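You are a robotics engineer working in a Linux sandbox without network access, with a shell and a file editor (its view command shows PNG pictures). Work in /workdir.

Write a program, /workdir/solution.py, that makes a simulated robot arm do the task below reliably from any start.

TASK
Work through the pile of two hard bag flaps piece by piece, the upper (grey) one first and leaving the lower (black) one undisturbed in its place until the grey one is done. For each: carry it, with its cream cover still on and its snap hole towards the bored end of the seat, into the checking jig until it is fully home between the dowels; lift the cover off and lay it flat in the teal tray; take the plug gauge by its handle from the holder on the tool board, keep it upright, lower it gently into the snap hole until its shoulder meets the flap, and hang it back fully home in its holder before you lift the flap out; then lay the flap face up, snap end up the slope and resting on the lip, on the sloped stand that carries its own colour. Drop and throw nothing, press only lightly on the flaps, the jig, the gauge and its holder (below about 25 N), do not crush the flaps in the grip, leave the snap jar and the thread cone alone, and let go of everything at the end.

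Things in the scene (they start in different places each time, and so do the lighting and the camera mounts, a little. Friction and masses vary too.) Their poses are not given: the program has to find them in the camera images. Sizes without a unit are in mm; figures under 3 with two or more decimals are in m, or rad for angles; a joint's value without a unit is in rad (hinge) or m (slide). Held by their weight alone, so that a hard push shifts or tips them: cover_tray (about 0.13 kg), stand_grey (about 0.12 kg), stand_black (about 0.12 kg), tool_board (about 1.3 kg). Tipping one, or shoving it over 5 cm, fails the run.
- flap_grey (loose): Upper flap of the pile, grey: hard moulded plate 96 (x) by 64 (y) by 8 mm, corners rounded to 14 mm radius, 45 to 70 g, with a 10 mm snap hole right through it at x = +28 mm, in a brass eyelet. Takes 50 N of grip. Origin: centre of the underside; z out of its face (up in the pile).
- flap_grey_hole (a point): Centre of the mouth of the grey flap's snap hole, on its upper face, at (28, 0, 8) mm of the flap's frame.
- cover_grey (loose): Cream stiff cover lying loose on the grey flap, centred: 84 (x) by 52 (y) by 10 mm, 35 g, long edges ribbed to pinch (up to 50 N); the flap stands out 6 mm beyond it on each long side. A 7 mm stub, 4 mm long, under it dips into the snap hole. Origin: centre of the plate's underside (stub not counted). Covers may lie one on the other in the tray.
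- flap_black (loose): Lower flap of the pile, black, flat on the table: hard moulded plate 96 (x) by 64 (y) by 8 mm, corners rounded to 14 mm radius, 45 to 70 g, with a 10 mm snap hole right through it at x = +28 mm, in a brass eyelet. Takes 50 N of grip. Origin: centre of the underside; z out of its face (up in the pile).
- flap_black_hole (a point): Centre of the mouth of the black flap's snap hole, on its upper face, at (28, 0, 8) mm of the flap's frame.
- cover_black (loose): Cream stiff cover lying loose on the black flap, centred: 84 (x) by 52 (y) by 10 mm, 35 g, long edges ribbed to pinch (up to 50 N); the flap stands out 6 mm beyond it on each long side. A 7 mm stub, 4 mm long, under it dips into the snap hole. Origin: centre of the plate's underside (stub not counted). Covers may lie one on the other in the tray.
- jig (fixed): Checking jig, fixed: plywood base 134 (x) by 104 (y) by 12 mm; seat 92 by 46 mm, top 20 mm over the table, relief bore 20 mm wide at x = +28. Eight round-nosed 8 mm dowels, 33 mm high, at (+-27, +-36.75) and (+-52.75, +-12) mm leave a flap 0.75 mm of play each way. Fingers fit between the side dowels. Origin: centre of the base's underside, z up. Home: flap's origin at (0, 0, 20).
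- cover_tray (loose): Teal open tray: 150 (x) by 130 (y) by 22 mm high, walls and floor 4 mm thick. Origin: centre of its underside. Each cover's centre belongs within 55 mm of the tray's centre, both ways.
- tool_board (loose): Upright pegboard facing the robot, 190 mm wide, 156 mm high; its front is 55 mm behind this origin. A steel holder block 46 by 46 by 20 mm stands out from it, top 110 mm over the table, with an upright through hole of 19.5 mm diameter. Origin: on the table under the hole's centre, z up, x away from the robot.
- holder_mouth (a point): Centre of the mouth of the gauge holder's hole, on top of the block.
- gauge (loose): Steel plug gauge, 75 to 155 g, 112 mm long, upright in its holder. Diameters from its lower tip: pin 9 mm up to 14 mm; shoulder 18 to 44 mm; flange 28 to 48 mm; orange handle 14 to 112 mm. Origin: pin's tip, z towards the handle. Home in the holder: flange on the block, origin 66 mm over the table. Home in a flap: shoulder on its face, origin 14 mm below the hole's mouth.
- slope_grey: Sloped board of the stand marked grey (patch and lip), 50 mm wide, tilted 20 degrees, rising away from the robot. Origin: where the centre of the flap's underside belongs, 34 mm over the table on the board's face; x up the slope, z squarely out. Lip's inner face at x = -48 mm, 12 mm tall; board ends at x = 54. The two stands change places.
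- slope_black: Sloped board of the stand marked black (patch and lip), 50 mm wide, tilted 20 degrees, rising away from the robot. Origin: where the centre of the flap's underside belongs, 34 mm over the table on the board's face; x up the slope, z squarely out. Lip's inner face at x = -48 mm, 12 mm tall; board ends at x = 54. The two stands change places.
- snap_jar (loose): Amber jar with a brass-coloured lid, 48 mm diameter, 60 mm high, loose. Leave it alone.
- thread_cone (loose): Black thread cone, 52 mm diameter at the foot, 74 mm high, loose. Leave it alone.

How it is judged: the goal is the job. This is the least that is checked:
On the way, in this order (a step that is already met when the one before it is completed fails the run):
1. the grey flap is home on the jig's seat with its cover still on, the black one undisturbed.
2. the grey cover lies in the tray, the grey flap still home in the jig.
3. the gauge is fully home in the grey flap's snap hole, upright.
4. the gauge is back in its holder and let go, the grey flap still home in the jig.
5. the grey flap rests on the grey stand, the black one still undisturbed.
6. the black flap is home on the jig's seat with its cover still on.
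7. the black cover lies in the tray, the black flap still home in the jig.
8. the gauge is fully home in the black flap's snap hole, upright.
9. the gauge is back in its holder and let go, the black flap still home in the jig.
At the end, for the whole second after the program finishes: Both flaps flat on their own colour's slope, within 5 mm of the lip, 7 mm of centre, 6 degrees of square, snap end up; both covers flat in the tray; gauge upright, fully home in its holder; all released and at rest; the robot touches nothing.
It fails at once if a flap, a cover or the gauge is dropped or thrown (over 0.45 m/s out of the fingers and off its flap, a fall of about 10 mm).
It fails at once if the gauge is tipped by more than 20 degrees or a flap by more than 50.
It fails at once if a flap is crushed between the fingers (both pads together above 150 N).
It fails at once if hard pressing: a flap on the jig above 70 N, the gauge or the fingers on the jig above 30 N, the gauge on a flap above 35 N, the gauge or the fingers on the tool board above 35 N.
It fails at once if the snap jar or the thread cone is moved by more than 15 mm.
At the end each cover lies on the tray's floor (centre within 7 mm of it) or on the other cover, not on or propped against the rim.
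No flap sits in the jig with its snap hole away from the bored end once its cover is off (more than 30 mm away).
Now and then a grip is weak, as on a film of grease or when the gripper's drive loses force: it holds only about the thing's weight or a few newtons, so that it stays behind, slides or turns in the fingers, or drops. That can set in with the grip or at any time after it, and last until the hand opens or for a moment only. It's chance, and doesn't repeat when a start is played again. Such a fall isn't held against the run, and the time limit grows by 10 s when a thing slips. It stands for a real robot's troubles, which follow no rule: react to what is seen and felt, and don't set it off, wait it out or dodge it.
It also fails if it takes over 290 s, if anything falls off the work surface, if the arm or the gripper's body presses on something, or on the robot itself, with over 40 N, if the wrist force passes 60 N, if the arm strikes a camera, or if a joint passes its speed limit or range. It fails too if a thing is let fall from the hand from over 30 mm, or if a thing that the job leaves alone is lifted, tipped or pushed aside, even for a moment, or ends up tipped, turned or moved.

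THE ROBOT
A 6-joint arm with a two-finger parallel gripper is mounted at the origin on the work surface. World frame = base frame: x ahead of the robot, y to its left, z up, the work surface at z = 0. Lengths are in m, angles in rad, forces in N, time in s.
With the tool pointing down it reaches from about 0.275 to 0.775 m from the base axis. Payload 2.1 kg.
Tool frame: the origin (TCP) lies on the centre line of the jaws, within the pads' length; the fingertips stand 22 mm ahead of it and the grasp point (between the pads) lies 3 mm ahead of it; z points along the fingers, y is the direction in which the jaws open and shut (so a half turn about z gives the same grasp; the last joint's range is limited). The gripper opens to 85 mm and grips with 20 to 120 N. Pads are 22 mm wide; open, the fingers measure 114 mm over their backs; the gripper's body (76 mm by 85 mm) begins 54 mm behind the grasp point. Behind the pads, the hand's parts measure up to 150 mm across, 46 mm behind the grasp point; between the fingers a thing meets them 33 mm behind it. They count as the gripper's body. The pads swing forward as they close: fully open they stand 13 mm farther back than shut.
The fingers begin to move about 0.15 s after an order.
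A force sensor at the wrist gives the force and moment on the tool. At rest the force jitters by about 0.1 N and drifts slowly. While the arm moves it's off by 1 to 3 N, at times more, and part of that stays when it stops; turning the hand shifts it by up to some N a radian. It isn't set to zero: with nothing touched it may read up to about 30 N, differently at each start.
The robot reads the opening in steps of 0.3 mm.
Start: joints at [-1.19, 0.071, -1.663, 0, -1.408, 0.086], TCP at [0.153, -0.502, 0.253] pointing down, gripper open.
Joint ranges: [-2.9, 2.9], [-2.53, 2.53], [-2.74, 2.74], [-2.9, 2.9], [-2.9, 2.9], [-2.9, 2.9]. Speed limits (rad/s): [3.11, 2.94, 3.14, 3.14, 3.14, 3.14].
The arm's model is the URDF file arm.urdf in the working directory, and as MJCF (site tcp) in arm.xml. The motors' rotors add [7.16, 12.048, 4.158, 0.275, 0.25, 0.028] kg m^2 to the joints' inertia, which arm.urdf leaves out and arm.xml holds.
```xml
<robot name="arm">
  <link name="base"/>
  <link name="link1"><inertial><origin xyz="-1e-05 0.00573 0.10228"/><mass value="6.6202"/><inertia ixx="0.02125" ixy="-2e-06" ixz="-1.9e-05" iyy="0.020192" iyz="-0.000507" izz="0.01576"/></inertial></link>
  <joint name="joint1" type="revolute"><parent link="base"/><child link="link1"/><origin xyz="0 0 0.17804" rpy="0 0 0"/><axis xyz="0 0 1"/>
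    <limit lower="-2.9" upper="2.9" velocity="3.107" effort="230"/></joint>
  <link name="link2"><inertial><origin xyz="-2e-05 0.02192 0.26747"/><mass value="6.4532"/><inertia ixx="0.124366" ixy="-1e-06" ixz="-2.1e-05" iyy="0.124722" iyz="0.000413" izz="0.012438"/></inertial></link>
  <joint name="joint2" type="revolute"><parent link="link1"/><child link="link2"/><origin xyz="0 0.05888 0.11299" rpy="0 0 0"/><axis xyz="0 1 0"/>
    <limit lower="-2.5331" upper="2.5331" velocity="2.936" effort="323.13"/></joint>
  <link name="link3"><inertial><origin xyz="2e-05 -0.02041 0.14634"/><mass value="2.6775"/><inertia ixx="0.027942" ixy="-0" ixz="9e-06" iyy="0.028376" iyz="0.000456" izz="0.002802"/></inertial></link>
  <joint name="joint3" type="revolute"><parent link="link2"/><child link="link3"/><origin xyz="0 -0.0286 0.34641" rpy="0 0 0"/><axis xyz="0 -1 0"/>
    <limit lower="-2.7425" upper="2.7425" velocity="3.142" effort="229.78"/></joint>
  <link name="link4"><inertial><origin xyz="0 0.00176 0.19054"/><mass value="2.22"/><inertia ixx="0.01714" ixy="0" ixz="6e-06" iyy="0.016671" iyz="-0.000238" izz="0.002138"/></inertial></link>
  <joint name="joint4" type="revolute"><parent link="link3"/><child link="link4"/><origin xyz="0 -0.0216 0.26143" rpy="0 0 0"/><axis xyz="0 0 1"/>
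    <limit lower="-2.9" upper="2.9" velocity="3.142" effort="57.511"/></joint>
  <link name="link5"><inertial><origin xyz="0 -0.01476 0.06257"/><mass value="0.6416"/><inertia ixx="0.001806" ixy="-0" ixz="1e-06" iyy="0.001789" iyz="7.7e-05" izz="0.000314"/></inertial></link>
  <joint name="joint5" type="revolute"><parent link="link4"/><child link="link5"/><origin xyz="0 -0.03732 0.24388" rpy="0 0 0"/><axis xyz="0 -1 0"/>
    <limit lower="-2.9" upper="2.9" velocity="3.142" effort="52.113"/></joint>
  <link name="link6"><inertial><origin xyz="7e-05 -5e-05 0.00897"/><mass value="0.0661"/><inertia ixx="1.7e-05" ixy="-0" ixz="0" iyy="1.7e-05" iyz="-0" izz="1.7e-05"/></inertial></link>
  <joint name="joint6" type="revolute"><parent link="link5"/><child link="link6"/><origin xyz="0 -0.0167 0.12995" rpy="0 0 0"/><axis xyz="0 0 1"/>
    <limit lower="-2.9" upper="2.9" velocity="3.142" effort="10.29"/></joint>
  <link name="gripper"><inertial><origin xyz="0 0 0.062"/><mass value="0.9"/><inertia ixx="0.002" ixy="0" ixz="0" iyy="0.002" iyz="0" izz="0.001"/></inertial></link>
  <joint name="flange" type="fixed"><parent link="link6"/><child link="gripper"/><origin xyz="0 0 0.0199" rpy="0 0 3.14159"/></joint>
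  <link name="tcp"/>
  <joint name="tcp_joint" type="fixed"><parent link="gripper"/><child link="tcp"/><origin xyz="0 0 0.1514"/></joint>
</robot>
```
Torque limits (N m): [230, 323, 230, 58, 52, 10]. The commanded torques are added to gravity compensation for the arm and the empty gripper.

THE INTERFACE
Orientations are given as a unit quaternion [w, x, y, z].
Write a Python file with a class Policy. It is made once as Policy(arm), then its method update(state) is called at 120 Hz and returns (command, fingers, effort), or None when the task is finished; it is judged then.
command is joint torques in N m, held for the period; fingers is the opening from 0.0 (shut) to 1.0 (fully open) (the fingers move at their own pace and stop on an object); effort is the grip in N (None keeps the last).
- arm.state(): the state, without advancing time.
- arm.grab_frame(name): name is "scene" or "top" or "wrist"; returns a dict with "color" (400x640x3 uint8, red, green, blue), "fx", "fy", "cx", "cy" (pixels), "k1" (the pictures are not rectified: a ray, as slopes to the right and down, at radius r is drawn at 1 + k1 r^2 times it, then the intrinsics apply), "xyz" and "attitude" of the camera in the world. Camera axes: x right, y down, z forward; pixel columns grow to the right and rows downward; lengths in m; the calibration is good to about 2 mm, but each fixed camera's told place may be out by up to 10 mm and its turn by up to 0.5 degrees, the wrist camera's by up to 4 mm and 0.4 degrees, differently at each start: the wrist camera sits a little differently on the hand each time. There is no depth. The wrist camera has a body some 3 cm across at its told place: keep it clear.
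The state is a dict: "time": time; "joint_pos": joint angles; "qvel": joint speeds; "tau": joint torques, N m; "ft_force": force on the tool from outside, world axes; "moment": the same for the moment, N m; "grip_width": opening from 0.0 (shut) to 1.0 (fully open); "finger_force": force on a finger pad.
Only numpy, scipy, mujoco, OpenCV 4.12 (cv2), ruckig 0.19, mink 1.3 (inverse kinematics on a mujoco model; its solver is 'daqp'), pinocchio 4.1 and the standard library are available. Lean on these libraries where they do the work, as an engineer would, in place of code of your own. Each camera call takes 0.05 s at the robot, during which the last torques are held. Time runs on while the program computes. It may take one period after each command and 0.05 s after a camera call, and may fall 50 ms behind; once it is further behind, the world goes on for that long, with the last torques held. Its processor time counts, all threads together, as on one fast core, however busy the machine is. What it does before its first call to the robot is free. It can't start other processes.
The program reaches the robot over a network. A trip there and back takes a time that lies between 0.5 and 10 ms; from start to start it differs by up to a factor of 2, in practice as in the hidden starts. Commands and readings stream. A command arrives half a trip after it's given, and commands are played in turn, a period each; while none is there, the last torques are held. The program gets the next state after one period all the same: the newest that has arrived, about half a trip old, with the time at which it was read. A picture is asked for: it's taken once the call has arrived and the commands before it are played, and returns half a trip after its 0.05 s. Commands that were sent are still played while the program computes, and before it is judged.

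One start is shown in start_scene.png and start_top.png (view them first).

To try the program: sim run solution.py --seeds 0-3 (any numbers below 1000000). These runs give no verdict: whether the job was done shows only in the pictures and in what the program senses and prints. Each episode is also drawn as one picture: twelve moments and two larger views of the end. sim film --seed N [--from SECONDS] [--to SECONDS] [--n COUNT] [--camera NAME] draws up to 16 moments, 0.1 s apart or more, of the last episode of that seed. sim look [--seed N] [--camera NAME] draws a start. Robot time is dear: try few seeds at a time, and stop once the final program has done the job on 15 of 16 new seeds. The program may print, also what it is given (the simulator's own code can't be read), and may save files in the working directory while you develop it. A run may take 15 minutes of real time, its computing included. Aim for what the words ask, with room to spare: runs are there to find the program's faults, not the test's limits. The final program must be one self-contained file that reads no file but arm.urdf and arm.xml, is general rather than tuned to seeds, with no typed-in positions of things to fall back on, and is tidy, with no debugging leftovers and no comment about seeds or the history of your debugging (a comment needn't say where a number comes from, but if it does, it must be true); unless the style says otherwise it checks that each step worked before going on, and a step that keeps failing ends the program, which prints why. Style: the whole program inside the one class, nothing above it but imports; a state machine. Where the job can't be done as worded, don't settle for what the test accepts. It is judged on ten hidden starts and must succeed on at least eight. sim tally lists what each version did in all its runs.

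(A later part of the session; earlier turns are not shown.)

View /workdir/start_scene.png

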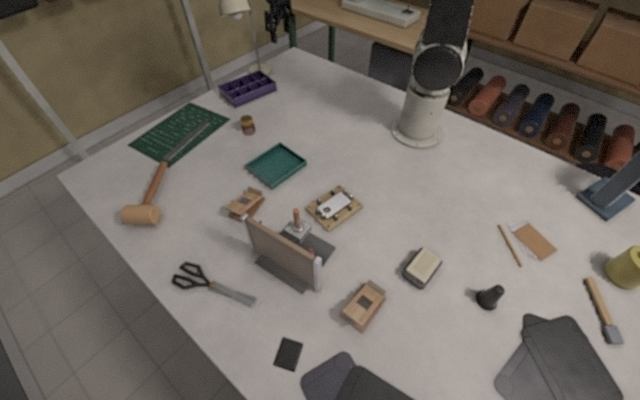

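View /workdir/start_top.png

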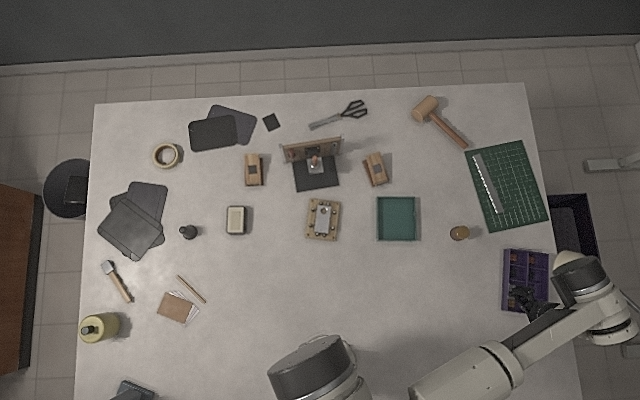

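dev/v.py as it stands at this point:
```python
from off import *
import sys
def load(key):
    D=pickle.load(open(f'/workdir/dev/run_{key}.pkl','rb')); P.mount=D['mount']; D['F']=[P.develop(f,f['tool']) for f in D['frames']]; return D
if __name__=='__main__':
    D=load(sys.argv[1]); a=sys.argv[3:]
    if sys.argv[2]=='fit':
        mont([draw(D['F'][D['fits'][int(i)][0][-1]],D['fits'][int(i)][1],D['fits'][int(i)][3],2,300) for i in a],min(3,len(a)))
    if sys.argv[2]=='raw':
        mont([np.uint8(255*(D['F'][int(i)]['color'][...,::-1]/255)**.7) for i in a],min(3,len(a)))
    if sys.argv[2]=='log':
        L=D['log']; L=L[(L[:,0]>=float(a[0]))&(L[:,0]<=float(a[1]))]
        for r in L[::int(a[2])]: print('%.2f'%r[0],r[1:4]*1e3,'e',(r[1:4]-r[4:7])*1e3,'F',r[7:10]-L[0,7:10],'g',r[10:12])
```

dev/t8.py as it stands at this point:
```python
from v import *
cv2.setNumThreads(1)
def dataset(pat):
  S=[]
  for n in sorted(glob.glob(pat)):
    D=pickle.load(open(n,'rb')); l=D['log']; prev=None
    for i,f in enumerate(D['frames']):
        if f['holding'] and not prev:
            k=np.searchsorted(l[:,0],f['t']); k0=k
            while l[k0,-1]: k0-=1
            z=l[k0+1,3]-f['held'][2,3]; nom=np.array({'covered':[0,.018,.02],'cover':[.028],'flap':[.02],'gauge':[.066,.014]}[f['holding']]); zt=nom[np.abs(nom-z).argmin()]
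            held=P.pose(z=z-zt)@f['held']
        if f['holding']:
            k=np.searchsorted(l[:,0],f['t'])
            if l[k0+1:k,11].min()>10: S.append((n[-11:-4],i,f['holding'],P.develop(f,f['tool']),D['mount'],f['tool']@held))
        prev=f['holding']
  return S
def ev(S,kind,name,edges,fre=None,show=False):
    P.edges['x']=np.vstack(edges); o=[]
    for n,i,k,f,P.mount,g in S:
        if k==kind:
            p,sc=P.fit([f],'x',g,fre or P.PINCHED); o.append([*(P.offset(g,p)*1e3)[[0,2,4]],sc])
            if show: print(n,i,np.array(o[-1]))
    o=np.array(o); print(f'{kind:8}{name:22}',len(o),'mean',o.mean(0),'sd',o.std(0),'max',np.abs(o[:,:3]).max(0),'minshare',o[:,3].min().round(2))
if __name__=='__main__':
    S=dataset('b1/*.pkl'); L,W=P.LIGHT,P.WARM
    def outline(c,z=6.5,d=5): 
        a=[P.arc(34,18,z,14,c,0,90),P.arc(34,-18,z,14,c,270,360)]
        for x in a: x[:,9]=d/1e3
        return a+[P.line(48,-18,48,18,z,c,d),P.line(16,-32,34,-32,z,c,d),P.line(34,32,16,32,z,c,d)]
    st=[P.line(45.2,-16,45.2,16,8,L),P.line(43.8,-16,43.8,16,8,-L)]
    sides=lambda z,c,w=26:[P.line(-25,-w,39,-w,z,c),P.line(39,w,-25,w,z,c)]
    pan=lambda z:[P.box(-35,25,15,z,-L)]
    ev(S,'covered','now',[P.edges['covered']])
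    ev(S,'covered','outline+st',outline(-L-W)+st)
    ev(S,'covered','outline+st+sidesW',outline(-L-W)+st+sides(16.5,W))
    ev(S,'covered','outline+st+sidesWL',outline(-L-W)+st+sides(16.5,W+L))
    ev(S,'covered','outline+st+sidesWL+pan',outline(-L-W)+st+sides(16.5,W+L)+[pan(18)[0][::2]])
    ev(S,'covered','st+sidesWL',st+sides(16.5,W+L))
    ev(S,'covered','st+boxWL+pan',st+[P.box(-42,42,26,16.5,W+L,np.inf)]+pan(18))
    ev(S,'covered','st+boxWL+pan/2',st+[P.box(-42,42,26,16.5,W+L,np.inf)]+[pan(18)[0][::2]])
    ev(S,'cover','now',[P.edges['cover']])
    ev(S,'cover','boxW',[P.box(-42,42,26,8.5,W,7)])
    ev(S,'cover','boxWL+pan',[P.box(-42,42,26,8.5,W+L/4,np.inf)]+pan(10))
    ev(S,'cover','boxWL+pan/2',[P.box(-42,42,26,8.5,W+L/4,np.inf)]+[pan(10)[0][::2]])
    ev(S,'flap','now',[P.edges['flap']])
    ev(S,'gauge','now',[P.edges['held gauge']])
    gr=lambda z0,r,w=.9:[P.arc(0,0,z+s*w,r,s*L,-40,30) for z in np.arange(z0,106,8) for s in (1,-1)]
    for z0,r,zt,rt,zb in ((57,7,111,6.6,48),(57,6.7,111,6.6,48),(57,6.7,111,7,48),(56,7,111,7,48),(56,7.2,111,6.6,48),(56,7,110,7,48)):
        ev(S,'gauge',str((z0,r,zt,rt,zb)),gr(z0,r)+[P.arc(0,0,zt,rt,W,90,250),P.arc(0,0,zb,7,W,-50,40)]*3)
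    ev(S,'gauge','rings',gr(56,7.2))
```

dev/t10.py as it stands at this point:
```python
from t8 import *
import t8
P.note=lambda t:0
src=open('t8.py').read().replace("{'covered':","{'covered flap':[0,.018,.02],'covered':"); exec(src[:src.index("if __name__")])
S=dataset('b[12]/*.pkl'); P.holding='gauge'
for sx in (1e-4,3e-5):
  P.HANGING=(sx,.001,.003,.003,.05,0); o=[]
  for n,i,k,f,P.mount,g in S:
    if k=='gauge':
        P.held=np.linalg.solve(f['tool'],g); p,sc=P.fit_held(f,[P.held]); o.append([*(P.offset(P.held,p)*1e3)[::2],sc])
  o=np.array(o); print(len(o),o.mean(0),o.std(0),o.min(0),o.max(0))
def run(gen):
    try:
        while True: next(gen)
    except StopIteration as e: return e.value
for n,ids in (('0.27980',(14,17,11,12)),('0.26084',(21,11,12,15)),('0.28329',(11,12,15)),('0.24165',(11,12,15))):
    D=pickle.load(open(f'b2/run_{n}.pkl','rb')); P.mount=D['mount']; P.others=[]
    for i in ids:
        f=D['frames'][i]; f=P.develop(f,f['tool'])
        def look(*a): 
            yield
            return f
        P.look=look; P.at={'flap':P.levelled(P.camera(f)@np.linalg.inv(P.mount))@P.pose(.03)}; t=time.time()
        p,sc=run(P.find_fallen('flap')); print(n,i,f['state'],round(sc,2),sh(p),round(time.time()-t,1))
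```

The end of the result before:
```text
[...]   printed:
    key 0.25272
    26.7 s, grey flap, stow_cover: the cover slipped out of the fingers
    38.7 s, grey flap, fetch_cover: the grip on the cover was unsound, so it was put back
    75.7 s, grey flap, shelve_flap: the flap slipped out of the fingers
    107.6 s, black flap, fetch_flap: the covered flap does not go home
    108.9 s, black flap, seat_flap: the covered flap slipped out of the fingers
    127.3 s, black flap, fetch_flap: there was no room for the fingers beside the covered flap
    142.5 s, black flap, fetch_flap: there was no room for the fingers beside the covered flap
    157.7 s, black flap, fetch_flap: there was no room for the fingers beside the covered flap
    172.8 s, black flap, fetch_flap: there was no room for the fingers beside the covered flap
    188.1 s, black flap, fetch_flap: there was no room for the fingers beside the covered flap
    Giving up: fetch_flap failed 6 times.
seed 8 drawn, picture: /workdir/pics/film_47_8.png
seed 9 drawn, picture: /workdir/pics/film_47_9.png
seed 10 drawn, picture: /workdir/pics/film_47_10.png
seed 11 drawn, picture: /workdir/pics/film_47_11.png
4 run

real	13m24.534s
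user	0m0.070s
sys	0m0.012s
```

```bash
cd /workdir/dev; mkdir -p b4; rm run_0.26084.pkl; cp run_0* b4/; for a in "0.28505 19 40" "0.25272 86 128"; do set -- $a; echo $1; awk "\$1>$2&&\$1<$3" run_$1.txt | cut -c1-100 | grep -v "fit#"; done; python3 v.py 0.28505 log 32.0 33.6 6;  python3 - <<'E'
from v import *
ims=[]
for n,ts in (('0.28505',(24,31.5,34)),('0.25272',(87,91,95,113)),('0.27980',(23.5,42))):
    D=load(n)
    for t in ts:
        i=np.argmin([abs(f['t']-t) for f in D['frames']]); F=[x for x in D['fits'] if i in x[0]][-1]
        ims.append(draw(D['F'][i],F[1],F[3],2,300))
mont(ims,3)
E
```

View /workdir/pics/m.png

```text
0.28505
19.43 INJECT
19.60 WEAK
19.74 best#26 [14] held covered flap 0.56 [475.51  20.21  41.   -10.87   3.59  -0.03]
19.74    inhand [ -2.2    0.27  -1.02   0.01  62.44 -11.25]
19.74 best#55 [14] held covered flap 0.61 [476.8   19.91  40.96 -10.71   4.83   0.  ]
19.74    inhand [-0.87  0.2  -1.06  0.58 84.17 -8.44]
19.74 MOVED IN HAND
20.07 weak ends
20.12 == inspect_fall  wall 70
23.41 best#88 [17] covered flap 0.74 [477.33  20.27  19.18  -7.09   6.9    7.43]
24.27 best#96 [17, 18] covered flap 0.80 [477.63  19.26  20.67  -6.09  -0.54   2.15]
24.27 == fetch_flap  wall 86
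26.29 best#114 [20] covered flap 0.70 [477.35  19.42  19.98  -6.35   4.54   3.22]
27.16 best#122 [20, 21] covered flap 0.81 [477.58  19.24  20.39  -6.01  -0.81   2.28]
30.78 press left -3.97 push 5.2
32.39 best#124 [22] held covered flap 0.63 [477.    19.13  43.14  -5.92  -0.1    2.29]
32.39    inhand [-0.3  -0.34 -1.28 -0.02 11.86  0.06]
32.39 MOVED IN HAND
32.39 == seat_flap  wall 111
32.93 best#126 [23] held covered flap 0.60 [478.62  19.12  41.92 -11.14  -2.7   -0.02]
32.93    inhand [  0.91   0.1   -1.23  -0.1  -46.8  -16.17]
32.93 MOVED IN HAND
34.10 press left 8.41 push 3.8
34.26 best#128 [24] held covered flap 0.64 [478.12  19.52  28.3  -11.24  -1.39   0.02]
34.26    inhand [  0.31   0.15  -0.2   -0.12 -24.   -19.14]
34.26 MOVED IN HAND
35.78 press left 8.14 push 3.8
35.93 best#130 [25] held covered flap 0.62 [478.56  19.4   28.44 -11.21  -1.     0.  ]
35.93    inhand [  0.26   0.12   0.13  -0.06 -18.14 -18.46]
35.93 MOVED IN HAND
37.62 press left 8.29 push 3.9
37.77 best#132 [26] held covered flap 0.60 [477.34  19.92  28.58 -11.05   0.08   0.03]
37.77    inhand [ -0.13   0.11   0.13  -0.09   2.76 -16.79]
37.77 MOVED IN HAND
39.21 press left 8.19 push 3.7
39.37 best#134 [27] held covered flap 0.66 [477.92  20.5   27.84 -11.26   1.53   0.  ]
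39.37    inhand [ -0.23   0.23  -0.44  -0.13  27.48 -20.34]
39.37 MOVED IN HAND
0.25272
86.42 best#193 [47] held flap 0.74 [645.01 189.99  53.29   3.81 -20.05  -0.02]
86.42    inhand [-0.1  -0.   -0.11  0.64 -1.4   2.42]
86.42 MOVED IN HAND
87.93 press left -0.52 push 4.0
90.88 best#196 [48] flap 0.85 [650.53 190.62  34.     3.64 -20.     0.  ]
90.88 == next_piece  wall 325
90.89 == fetch_flap  wall 326
92.38 best#200 [49] covered flap 0.84 [446.59 250.1    0.   -18.71   0.     0.  ]
94.37 WEAK
94.41 weak ends
94.71 best#203 [50] held covered flap 0.86 [445.94 249.64  11.96 -18.56   0.18  -0.04]
94.71    inhand [-0.25 -0.39 -2.    0.01  2.6   2.67]
96.44 press left 2.63 push 7.0
96.60 best#205 [51] held covered flap 0.82 [446.16 249.78   1.19 -18.53   0.36  -0.  ]
96.60    inhand [-0.27 -0.43 -1.76  0.03  6.28  3.17]
98.29 press left 2.63 push 7.6
98.45 best#207 [52] held covered flap 0.82 [446.88 249.57   0.83 -18.58   0.21   0.  ]
98.45    inhand [-0.32 -0.41 -2.11  0.05  3.69  2.85]
100.13 press left 2.63 push 7.4
100.28 best#209 [53] held covered flap 0.85 [445.42 250.04   0.78 -18.57   0.18  -0.01]
100.28    inhand [-0.28 -0.39 -2.15 -0.03  3.04  2.07]
101.89 press left 2.63 push 7.5
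102.04 best#211 [54] held covered flap 0.84 [446.36 250.47   1.03 -18.49   0.38   0.  ]
102.04    inhand [-0.29 -0.44 -1.91  0.11  6.51  3.75]
103.68 press left 2.63 push 6.8
103.83 best#213 [55] held covered flap 0.84 [445.87 249.18   0.77 -18.56   0.36   0.  ]
103.83    inhand [-0.36 -0.4  -2.16  0.09  6.32  3.26]
105.43 press left 2.63 push 7.4
105.59 best#215 [56] held covered flap 0.81 [447.72 249.25   0.93 -18.6    0.19  -0.  ]
105.59    inhand [-0.24 -0.44 -2.01  0.04  3.34  2.3 ]
107.22 press left 2.63 push 7.2
107.38 best#217 [57] held covered flap 0.82 [444.63 250.32   0.94 -18.57   0.25   0.  ]
107.38    inhand [-0.29 -0.42 -1.99  0.04  4.3   2.01]
107.58 == fetch_flap  wall 396
108.23 best#219 [58] held covered flap 0.87 [444.6  250.33  39.93 -18.57   0.18  -0.  ]
108.23    inhand [-0.3  -0.4  -2.06 -0.03  3.08  2.02]
108.23 == seat_flap  wall 399
108.34 INJECT
108.52 WEAK
108.80 weak ends
108.92 == inspect_fall  wall 402
112.23 best#252 [61] covered flap 0.50 [455.63 238.78  12.03 -18.2   -5.11  -2.02]
113.10 best#260 [61, 62] covered flap 0.76 [452.84 241.56   2.97 -17.97  -1.88  -0.01]
113.10 == fetch_flap  wall 417
115.18 best#278 [64] covered flap 0.47 [452.75 240.11   8.39 -18.02  -3.05  -3.97]
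116.05 best#286 [64, 65] covered flap 0.70 [452.65 241.75   2.81 -17.99  -2.48   0.35]
118.78 press left 3.40 push 4.0
122.78 press left -0.02 push 0.3
127.35 == fetch_flap  wall 465
32.00 [477.03  19.07  41.85] e [-0.29  0.21 -1.67] F [0. 0. 0.] g [63.67 27.25]
32.05 [477.11  19.18  47.43] e [-0.22  0.31 -1.2 ] F [-0.46 -0.13 -0.04] g [63.67 27.25]
32.10 [477.2   19.22  51.87] e [-0.13  0.36 -0.58] F [-0.84 -0.37  1.19] g [63.67 27.25]
32.15 [477.27  19.12  54.31] e [-0.05  0.25 -0.06] F [-0.25 -0.19  0.84] g [63.67 27.25]
32.20 [477.29  19.03  54.78] e [-0.03  0.17  0.07] F [-0.22 -0.36 -0.07] g [63.67 27.25]
32.25 [477.21  18.99  54.64] e [-0.12  0.12 -0.08] F [-0.56 -0.39 -0.64] g [63.67 27.25]
32.30 [477.23  18.98  54.66] e [-0.1   0.11 -0.06] F [-0.38 -0.46 -0.16] g [63.67 27.25]
32.42 [477.22  18.98  54.66] e [-0.1   0.12 -0.05] F [-0.4  -0.27 -0.17] g [63.67 27.25]
32.47 [477.26  19.02  54.66] e [-0.13  0.1  -0.06] F [-0.5  -0.72  0.05] g [63.67 27.25]
32.52 [477.48  19.17  54.61] e [-0.07  0.1  -0.11] F [-0.31 -0.69  0.34] g [63.67 27.25]
32.57 [477.73  19.37  54.59] e [-0.02  0.12 -0.14] F [-0.58 -0.58  0.02] g [63.67 27.25]
32.62 [477.88  19.55  54.58] e [ 0.01  0.19 -0.14] F [-0.85  0.09 -0.09] g [63.67 27.25]
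32.67 [477.92  19.52  54.62] e [ 0.03  0.14 -0.1 ] F [-0.72  0.52 -0.05] g [63.67 27.25]
32.72 [477.94  19.18  54.65] e [ 0.06 -0.2  -0.08] F [-0.58 -0.12 -0.05] g [63.67 27.25]
32.77 [477.95  19.15  54.66] e [ 0.07 -0.23 -0.07] F [-0.74 -0.29  0.1 ] g [63.67 27.25]
32.82 [477.96  19.15  54.66] e [ 0.07 -0.23 -0.06] F [-0.59 -0.14 -0.03] g [63.67 27.25]
32.93 [477.95  19.15  54.66] e [ 0.07 -0.23 -0.06] F [-0.57 -0.19  0.19] g [63.67 27.25]
32.98 [477.94  19.18  54.52] e [ 0.08 -0.2   0.26] F [-0.7  -0.35  0.81] g [63.67 27.25]
33.03 [477.86  19.3   53.22] e [ 0.06 -0.09  0.63] F [-0.91  0.04 -0.09] g [63.67 27.25]
33.08 [477.71  19.36  50.8 ] e [ 0.02 -0.05  0.52] F [-0.63  0.04  0.16] g [63.67 27.25]
33.13 [477.62  19.38  48.48] e [ 0.01 -0.05  0.05] F [-1.15 -0.06 -0.51] g [63.67 27.25]
33.18 [477.66  19.39  47.47] e [ 0.08 -0.05 -0.29] F [-0.58 -0.39 -0.56] g [63.67 27.25]
33.23 [477.55  19.43  47.69] e [-0.03 -0.   -0.06] F [-1.29  0.01  0.23] g [63.67 27.25]
33.28 [477.5   19.43  47.85] e [-0.08  0.    0.11] F [-1.02 -0.15  0.43] g [63.67 27.25]
33.33 [477.51  19.43  47.85] e [-0.07 -0.    0.22] F [-0.87 -0.02  0.4 ] g [63.67 27.25]
33.38 [477.47  19.42  47.64] e [-0.12 -0.01  0.31] F [-1.14  0.04  0.33] g [63.67 27.25]
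33.43 [477.48  19.43  47.3 ] e [-0.1  -0.    0.31] F [-0.93 -0.13  0.08] g [63.67 27.25]
33.48 [477.5   19.43  46.89] e [-0.08  0.    0.25] F [-0.6  -0.06  0.24] g [63.67 27.25]
33.53 [477.52  19.43  46.48] e [-0.06 -0.01  0.19] F [-0.5  -0.15 -0.03] g [63.67 27.25]
33.58 [477.57  19.44  46.13] e [-0.01  0.01  0.19] F [-0.41 -0.3   0.07] g [63.67 27.25]
```

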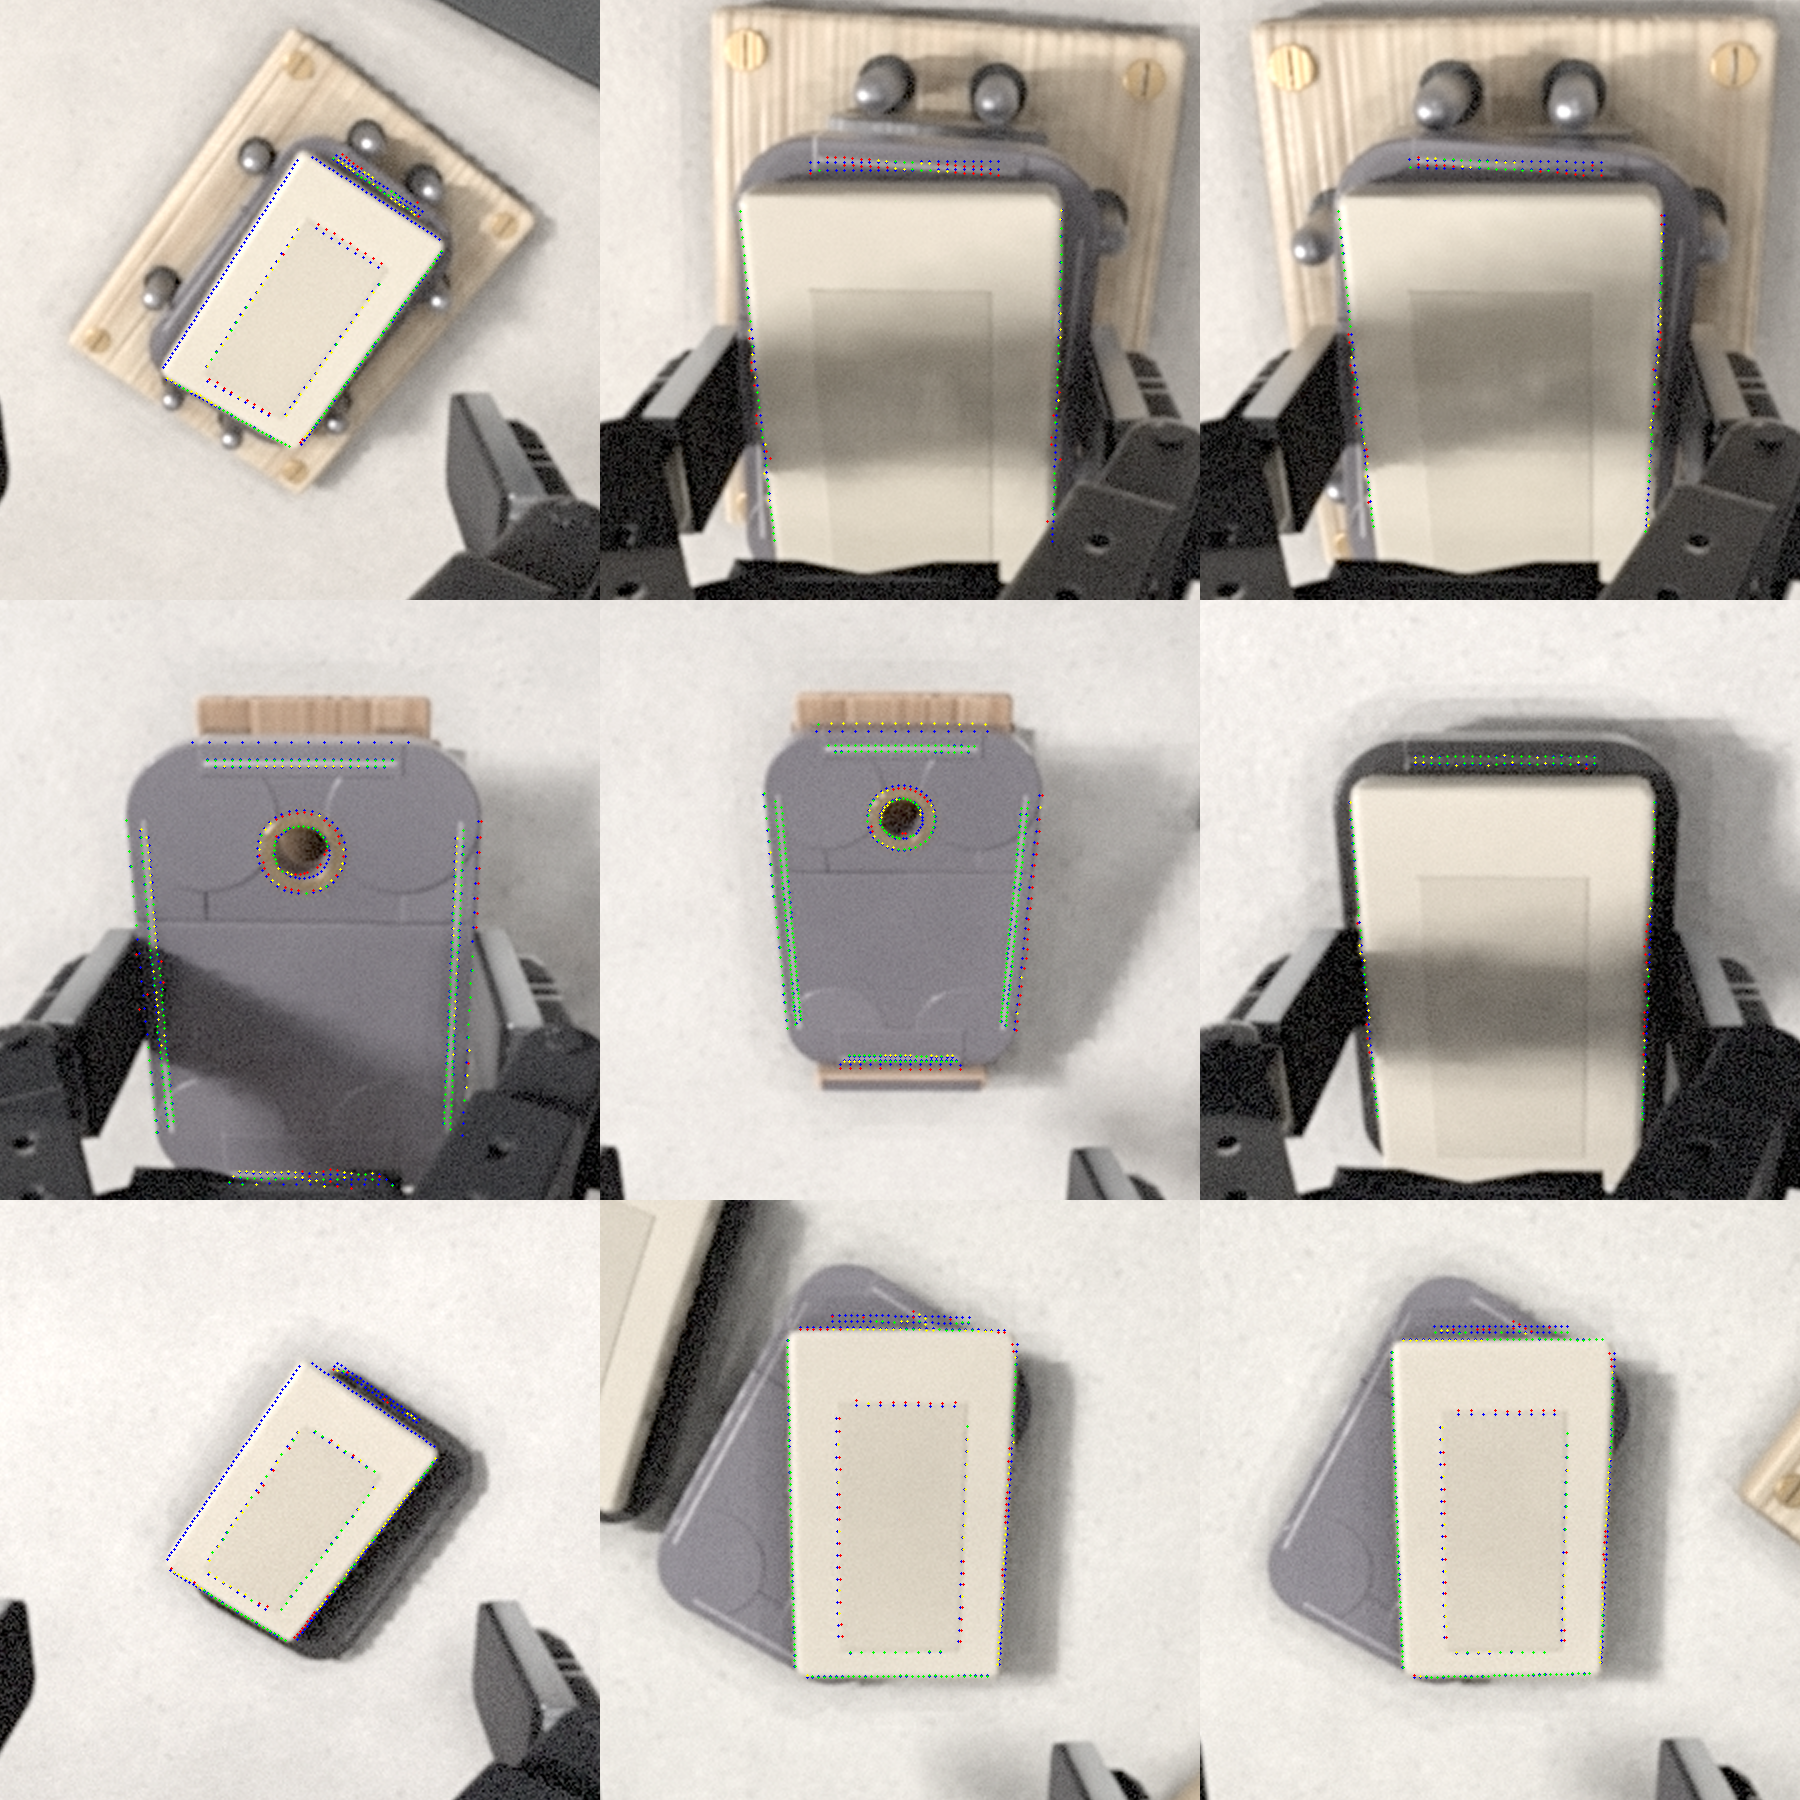

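```bash
cd /workdir/dev; cat > t11.py <<'E'
from t8 import *
P.note=lambda t:0
src=open('t8.py').read().replace("{'covered':","{'covered flap':[0,.018,.02],'covered':"); exec(src[:src.index("if __name__")])
l=pickle.load(open('b4/run_0.28505.pkl','rb'))['log']
for t in (34.1,35.78):
    k=np.searchsorted(l[:,0],t); b=l[k-50:k-30].mean(0)
    for r in l[k-22:k:3]: print(r[3].round(4),r[7:10]-b[7:10],(r[30:33]-b[30:33])*1e3)
k=(l[:,0]>33.35)&(l[:,0]<33.9); print('noise',l[k,30:33].std(0)*1e3)
S=[s for s in dataset('b[1234]/*.pkl') if s[2].startswith('covered')]; L,W=P.LIGHT,P.WARM
def rim(c,z=6.5,d=5):
    a=[P.arc(x,y,z,14,c,90*i,90*i+90) for i,(x,y) in enumerate([(34,18),(-34,18),(-34,-18),(34,-18)])]
    for x in a: x[:,9]=d/1e3
    return [P.box(-48,48,32,z,c,d,14)]+a
st=[P.line(45.2,-16,45.2,16,8,L),P.line(43.8,-16,43.8,16,8,-L)]
front=lambda e:[x[x[:,0]>.016] for x in e]
for name,e,fre in (('st',st,(.003,0,0,0,0,.1)),('st+front',st*2+front(rim(-L-W)),(.003,0,0,0,0,.1)),('st+all',st*2+rim(-L-W),(.003,0,0,0,0,.1))):
    P.edges['x']=np.vstack(e); o=[];q=[]
    for n,i,k,f,P.mount,g in S:
        p,sc=P.fit([f],'x',g,fre); (q if n=='0.28505' and i>20 else o).append([*(P.offset(g,p)*1e3)[[0,5]],sc])
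    o=np.array(o); print(name,len(o),o.mean(0),o.std(0),np.sort(np.abs(o[:,1]))[-6:],np.array(q)[:12,1])
ims=[]
for name,c in (('L+W',-L-W),('L+3W',-L-3*W)):
  P.edges['x']=np.vstack(rim(c)+st*2); print(name)
  for n in sorted(glob.glob('b[234]/*.pkl')):
    D=pickle.load(open(n,'rb')); P.mount=D['mount']; last={}
    for ids,kind,g,p,sc in D['fits']:
        if kind=='covered flap' and D['frames'][ids[0]]['tool'][2,3]<.15 and (len(ids)==2 or abs(p[2,2]-1)<1e-9): last[ids[0]]=ids,p
    for ids,p in list(last.values())[1:5]:
        F=[P.develop(D['frames'][i],D['frames'][i]['tool']) for i in ids]
        q,sc=P.best_fit(F,'x',[p@P.pose(.028,yaw=a)@P.pose(-.028) for a in P.turns(48,6)],P.LEVEL)
        print(n[:2],n[-11:-4],ids,F[0]['state'],round(p[2,3],3),round(sc,2),(P.offset(p,q)*1e3)[[0,1,5]])
E
python3 t11.py
```

```text
0.0424 [0.11 0.03 0.27] [17.2  -0.01 -2.41]
0.0419 [0.05 0.57 0.86] [49.91 -9.04  6.94]
0.0415 [-0.29  0.31  2.98] [28.84 17.69 82.11]
0.0412 [-0.19  0.09  4.68] [-74.38  17.89 113.91]
0.0411 [ 0.56 -0.26  1.63] [ -95.41 -136.45  165.46]
0.0412 [-0.24  0.41  2.82] [ 41.21  14.89 135.35]
0.0412 [-0.22  0.54  2.52] [ 71.06   9.26 120.69]
0.0412 [-0.38  0.67  2.32] [ 76.18  33.24 131.39]
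0.0422 [-0.1   0.88  1.44] [128.44  79.26  30.75]
0.0417 [-0.44  1.32  2.11] [199.4   96.62  38.75]
0.0414 [-0.62  1.9   3.5 ] [276.86 149.98  84.53]
0.0412 [-0.49  1.91  4.29] [262.05 146.31  96.89]
0.0412 [-0.61  1.77  2.82] [274.89 142.17 134.09]
0.0412 [-0.76  1.96  3.21] [311.76 145.11 130.77]
0.0412 [-0.79  1.5   2.7 ] [229.06 159.36 122.78]
0.0413 [-0.72  1.69  2.79] [249.79 159.96 103.53]
noise [ 7.42 10.47 13.27]
st 53 [-0.18  1.14  0.92] [0.34 4.98 0.14] [ 6.72  6.94  7.08 10.16 18.37 19.67] [-68.71 -62.33 -64.38 -64.83 -67.2  -62.05 -63.07 -65.76 -68.53 -64.25 -65.44 -65.71]
st+front 53 [-0.2   0.21  0.72] [0.33 5.78 0.09] [ 7.67  7.79  7.86  8.64 21.22 22.08] [-71.3  -68.26 -68.29 -66.49 -66.55 -65.74 -65.44 -65.9  -67.32 -68.42 -67.76 -65.76]
st+all 53 [-0.2  -0.65  0.56] [0.32 5.11 0.07] [ 6.87  6.91  6.98  7.61 19.81 20.18] [-70.15 -68.52 -69.51 -66.18 -65.62 -67.2  -66.49 -65.99 -66.45 -68.81 -66.85 -63.99]
L+W
b2 0.24165 [12] fetch_flap 0.018 0.88 [ 0.01 -0.08 -2.  ]
b2 0.24165 [15] seat_flap 0.02 0.69 [-0.06 -0.31  4.98]
b2 0.24165 [35] fetch_flap 0.0 0.66 [ 0.16 -0.11 -2.56]
b2 0.24165 [38] seat_flap 0.02 0.72 [-0.05 -0.22  5.44]
b2 0.26084 [12] fetch_flap 0.018 0.94 [ 0.07 -0.2  -0.18]
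b2 0.26084 [15] seat_flap 0.02 0.61 [ 0.16 -0.34  1.23]
b2 0.27980 [12] fetch_flap 0.018 0.99 [-0.02 -0.29 -0.75]
b2 0.27980 [15, 16] fetch_flap -0.002 0.28 [ 0.01 -2.88 -6.39]
b2 0.27980 [22, 23] fetch_flap -0.002 0.23 [-0.04 -1.24 35.32]
b2 0.28329 [12] fetch_flap 0.018 0.95 [ 0.02 -0.11 -1.11]
b2 0.28329 [15] seat_flap 0.02 0.72 [ 0.02 -0.25 -0.89]
b2 0.28329 [38] fetch_flap 0.0 0.7 [-0.16 -0.15 -3.18]
b2 0.28329 [41] seat_flap 0.02 0.66 [ 0.14 -0.18  1.15]
b3 0.25272 [12] fetch_flap 0.018 0.95 [-0.03 -0.22  1.11]
b3 0.25272 [15] seat_flap 0.02 0.64 [-0.03 -0.29  4.02]
b3 0.26084 [12] fetch_flap 0.018 0.93 [ 0.07 -0.22  0.08]
b3 0.26084 [15] seat_flap 0.02 0.6 [ 0.2  -0.39  0.15]
b3 0.27980 [12] fetch_flap 0.018 0.97 [-0.04 -0.27 -0.86]
b3 0.27980 [16, 17] fetch_flap 0.001 0.27 [ 0.24 -1.78 21.21]
b3 0.27980 [19, 20] fetch_flap 0.001 0.25 [-0.08 -1.65 33.16]
b3 0.27980 [22, 23] fetch_flap 0.001 0.26 [ 0.2  -1.89 41.25]
b3 0.28505 [12] fetch_flap 0.018 0.87 [-0.   -0.11 -3.33]
b3 0.28505 [17, 18] fetch_flap 0.02 0.5 [ -0.16   0.27 -13.26]
b3 0.28505 [21] seat_flap 0.02 0.63 [-0.06  0.84 -8.74]
b4 0.25272 [12] fetch_flap 0.018 0.97 [-0.04 -0.24  0.26]
b4 0.25272 [15] seat_flap 0.02 0.64 [-0.02 -0.29  2.47]
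b4 0.25272 [49] fetch_flap 0.0 0.93 [-0.13 -0.19 -1.31]
b4 0.25272 [61, 62] inspect_fall 0.003 0.33 [-1.19 -0.13 14.53]
b4 0.27980 [12] fetch_flap 0.018 0.97 [-0.11 -0.23 -0.06]
b4 0.27980 [16, 17] inspect_fall -0.0 0.49 [   3.79   13.64 -536.39]
b4 0.27980 [19, 20] fetch_flap 0.0 0.48 [   3.76   13.57 -537.52]
b4 0.27980 [22, 23] fetch_flap 0.0 0.52 [   4.     13.95 -536.92]
b4 0.28505 [12] fetch_flap 0.018 0.87 [-0.03 -0.14 -4.26]
b4 0.28505 [17, 18] inspect_fall 0.021 0.61 [ -0.14  -0.46 -63.22]
b4 0.28505 [20, 21] fetch_flap 0.02 0.57 [ -0.06  -0.48 -60.29]
L+3W
b2 0.24165 [12] fetch_flap 0.018 0.89 [ 0.02 -0.07 -1.91]
b2 0.24165 [15] seat_flap 0.02 0.72 [-0.06 -0.27  5.48]
b2 0.24165 [35] fetch_flap 0.0 0.64 [ 0.16 -0.11 -2.75]
b2 0.24165 [38] seat_flap 0.02 0.73 [-0.03 -0.21  4.07]
b2 0.26084 [12] fetch_flap 0.018 0.92 [ 0.08 -0.19  0.13]
b2 0.26084 [15] seat_flap 0.02 0.66 [ 0.16 -0.3   1.76]
b2 0.27980 [12] fetch_flap 0.018 0.98 [-0.03 -0.28 -0.7 ]
b2 0.27980 [15, 16] fetch_flap -0.002 0.26 [ 0.06 -3.09  8.35]
b2 0.27980 [22, 23] fetch_flap -0.002 0.24 [ 0.19 -3.17 18.85]
b2 0.28329 [12] fetch_flap 0.018 0.95 [ 0.01 -0.11 -1.42]
b2 0.28329 [15] seat_flap 0.02 0.75 [ 0.05 -0.22 -0.78]
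b2 0.28329 [38] fetch_flap 0.0 0.7 [-0.19 -0.16 -3.35]
b2 0.28329 [41] seat_flap 0.02 0.67 [ 0.11 -0.17  1.  ]
b3 0.25272 [12] fetch_flap 0.018 0.96 [-0.03 -0.22  1.25]
b3 0.25272 [15] seat_flap 0.02 0.68 [-0.04 -0.26  3.91]
b3 0.26084 [12] fetch_flap 0.018 0.9 [ 0.07 -0.22 -0.14]
b3 0.26084 [15] seat_flap 0.02 0.64 [ 0.21 -0.37  0.12]
b3 0.27980 [12] fetch_flap 0.018 0.97 [-0.05 -0.26 -0.75]
b3 0.27980 [16, 17] fetch_flap 0.001 0.21 [ -0.36  -5.05 199.86]
b3 0.27980 [19, 20] fetch_flap 0.001 0.21 [-0.05 -1.6  34.54]
b3 0.27980 [22, 23] fetch_flap 0.001 0.22 [ 0.09 -2.08 51.21]
b3 0.28505 [12] fetch_flap 0.018 0.88 [-0.   -0.1  -3.49]
b3 0.28505 [17, 18] fetch_flap 0.02 0.55 [ -0.16   0.55 -14.28]
b3 0.28505 [21] seat_flap 0.02 0.68 [-0.09  0.97 -9.15]
b4 0.25272 [12] fetch_flap 0.018 0.96 [-0.04 -0.24  0.25]
b4 0.25272 [15] seat_flap 0.02 0.68 [-0.01 -0.26  3.05]
b4 0.25272 [49] fetch_flap 0.0 0.94 [-0.13 -0.19 -1.49]
b4 0.25272 [61, 62] inspect_fall 0.003 0.33 [-1.15 -0.16 14.76]
b4 0.27980 [12] fetch_flap 0.018 0.97 [-0.11 -0.22 -0.37]
b4 0.27980 [16, 17] inspect_fall -0.0 0.49 [   3.82   13.65 -535.39]
b4 0.27980 [19, 20] fetch_flap 0.0 0.48 [   3.78   13.58 -536.76]
b4 0.27980 [22, 23] fetch_flap 0.0 0.52 [   4.05   14.01 -536.45]
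b4 0.28505 [12] fetch_flap 0.018 0.89 [-0.03 -0.13 -4.04]
b4 0.28505 [17, 18] inspect_fall 0.021 0.63 [ -0.16  -0.36 -64.38]
b4 0.28505 [20, 21] fetch_flap 0.02 0.6 [ -0.05  -0.34 -60.02]
```

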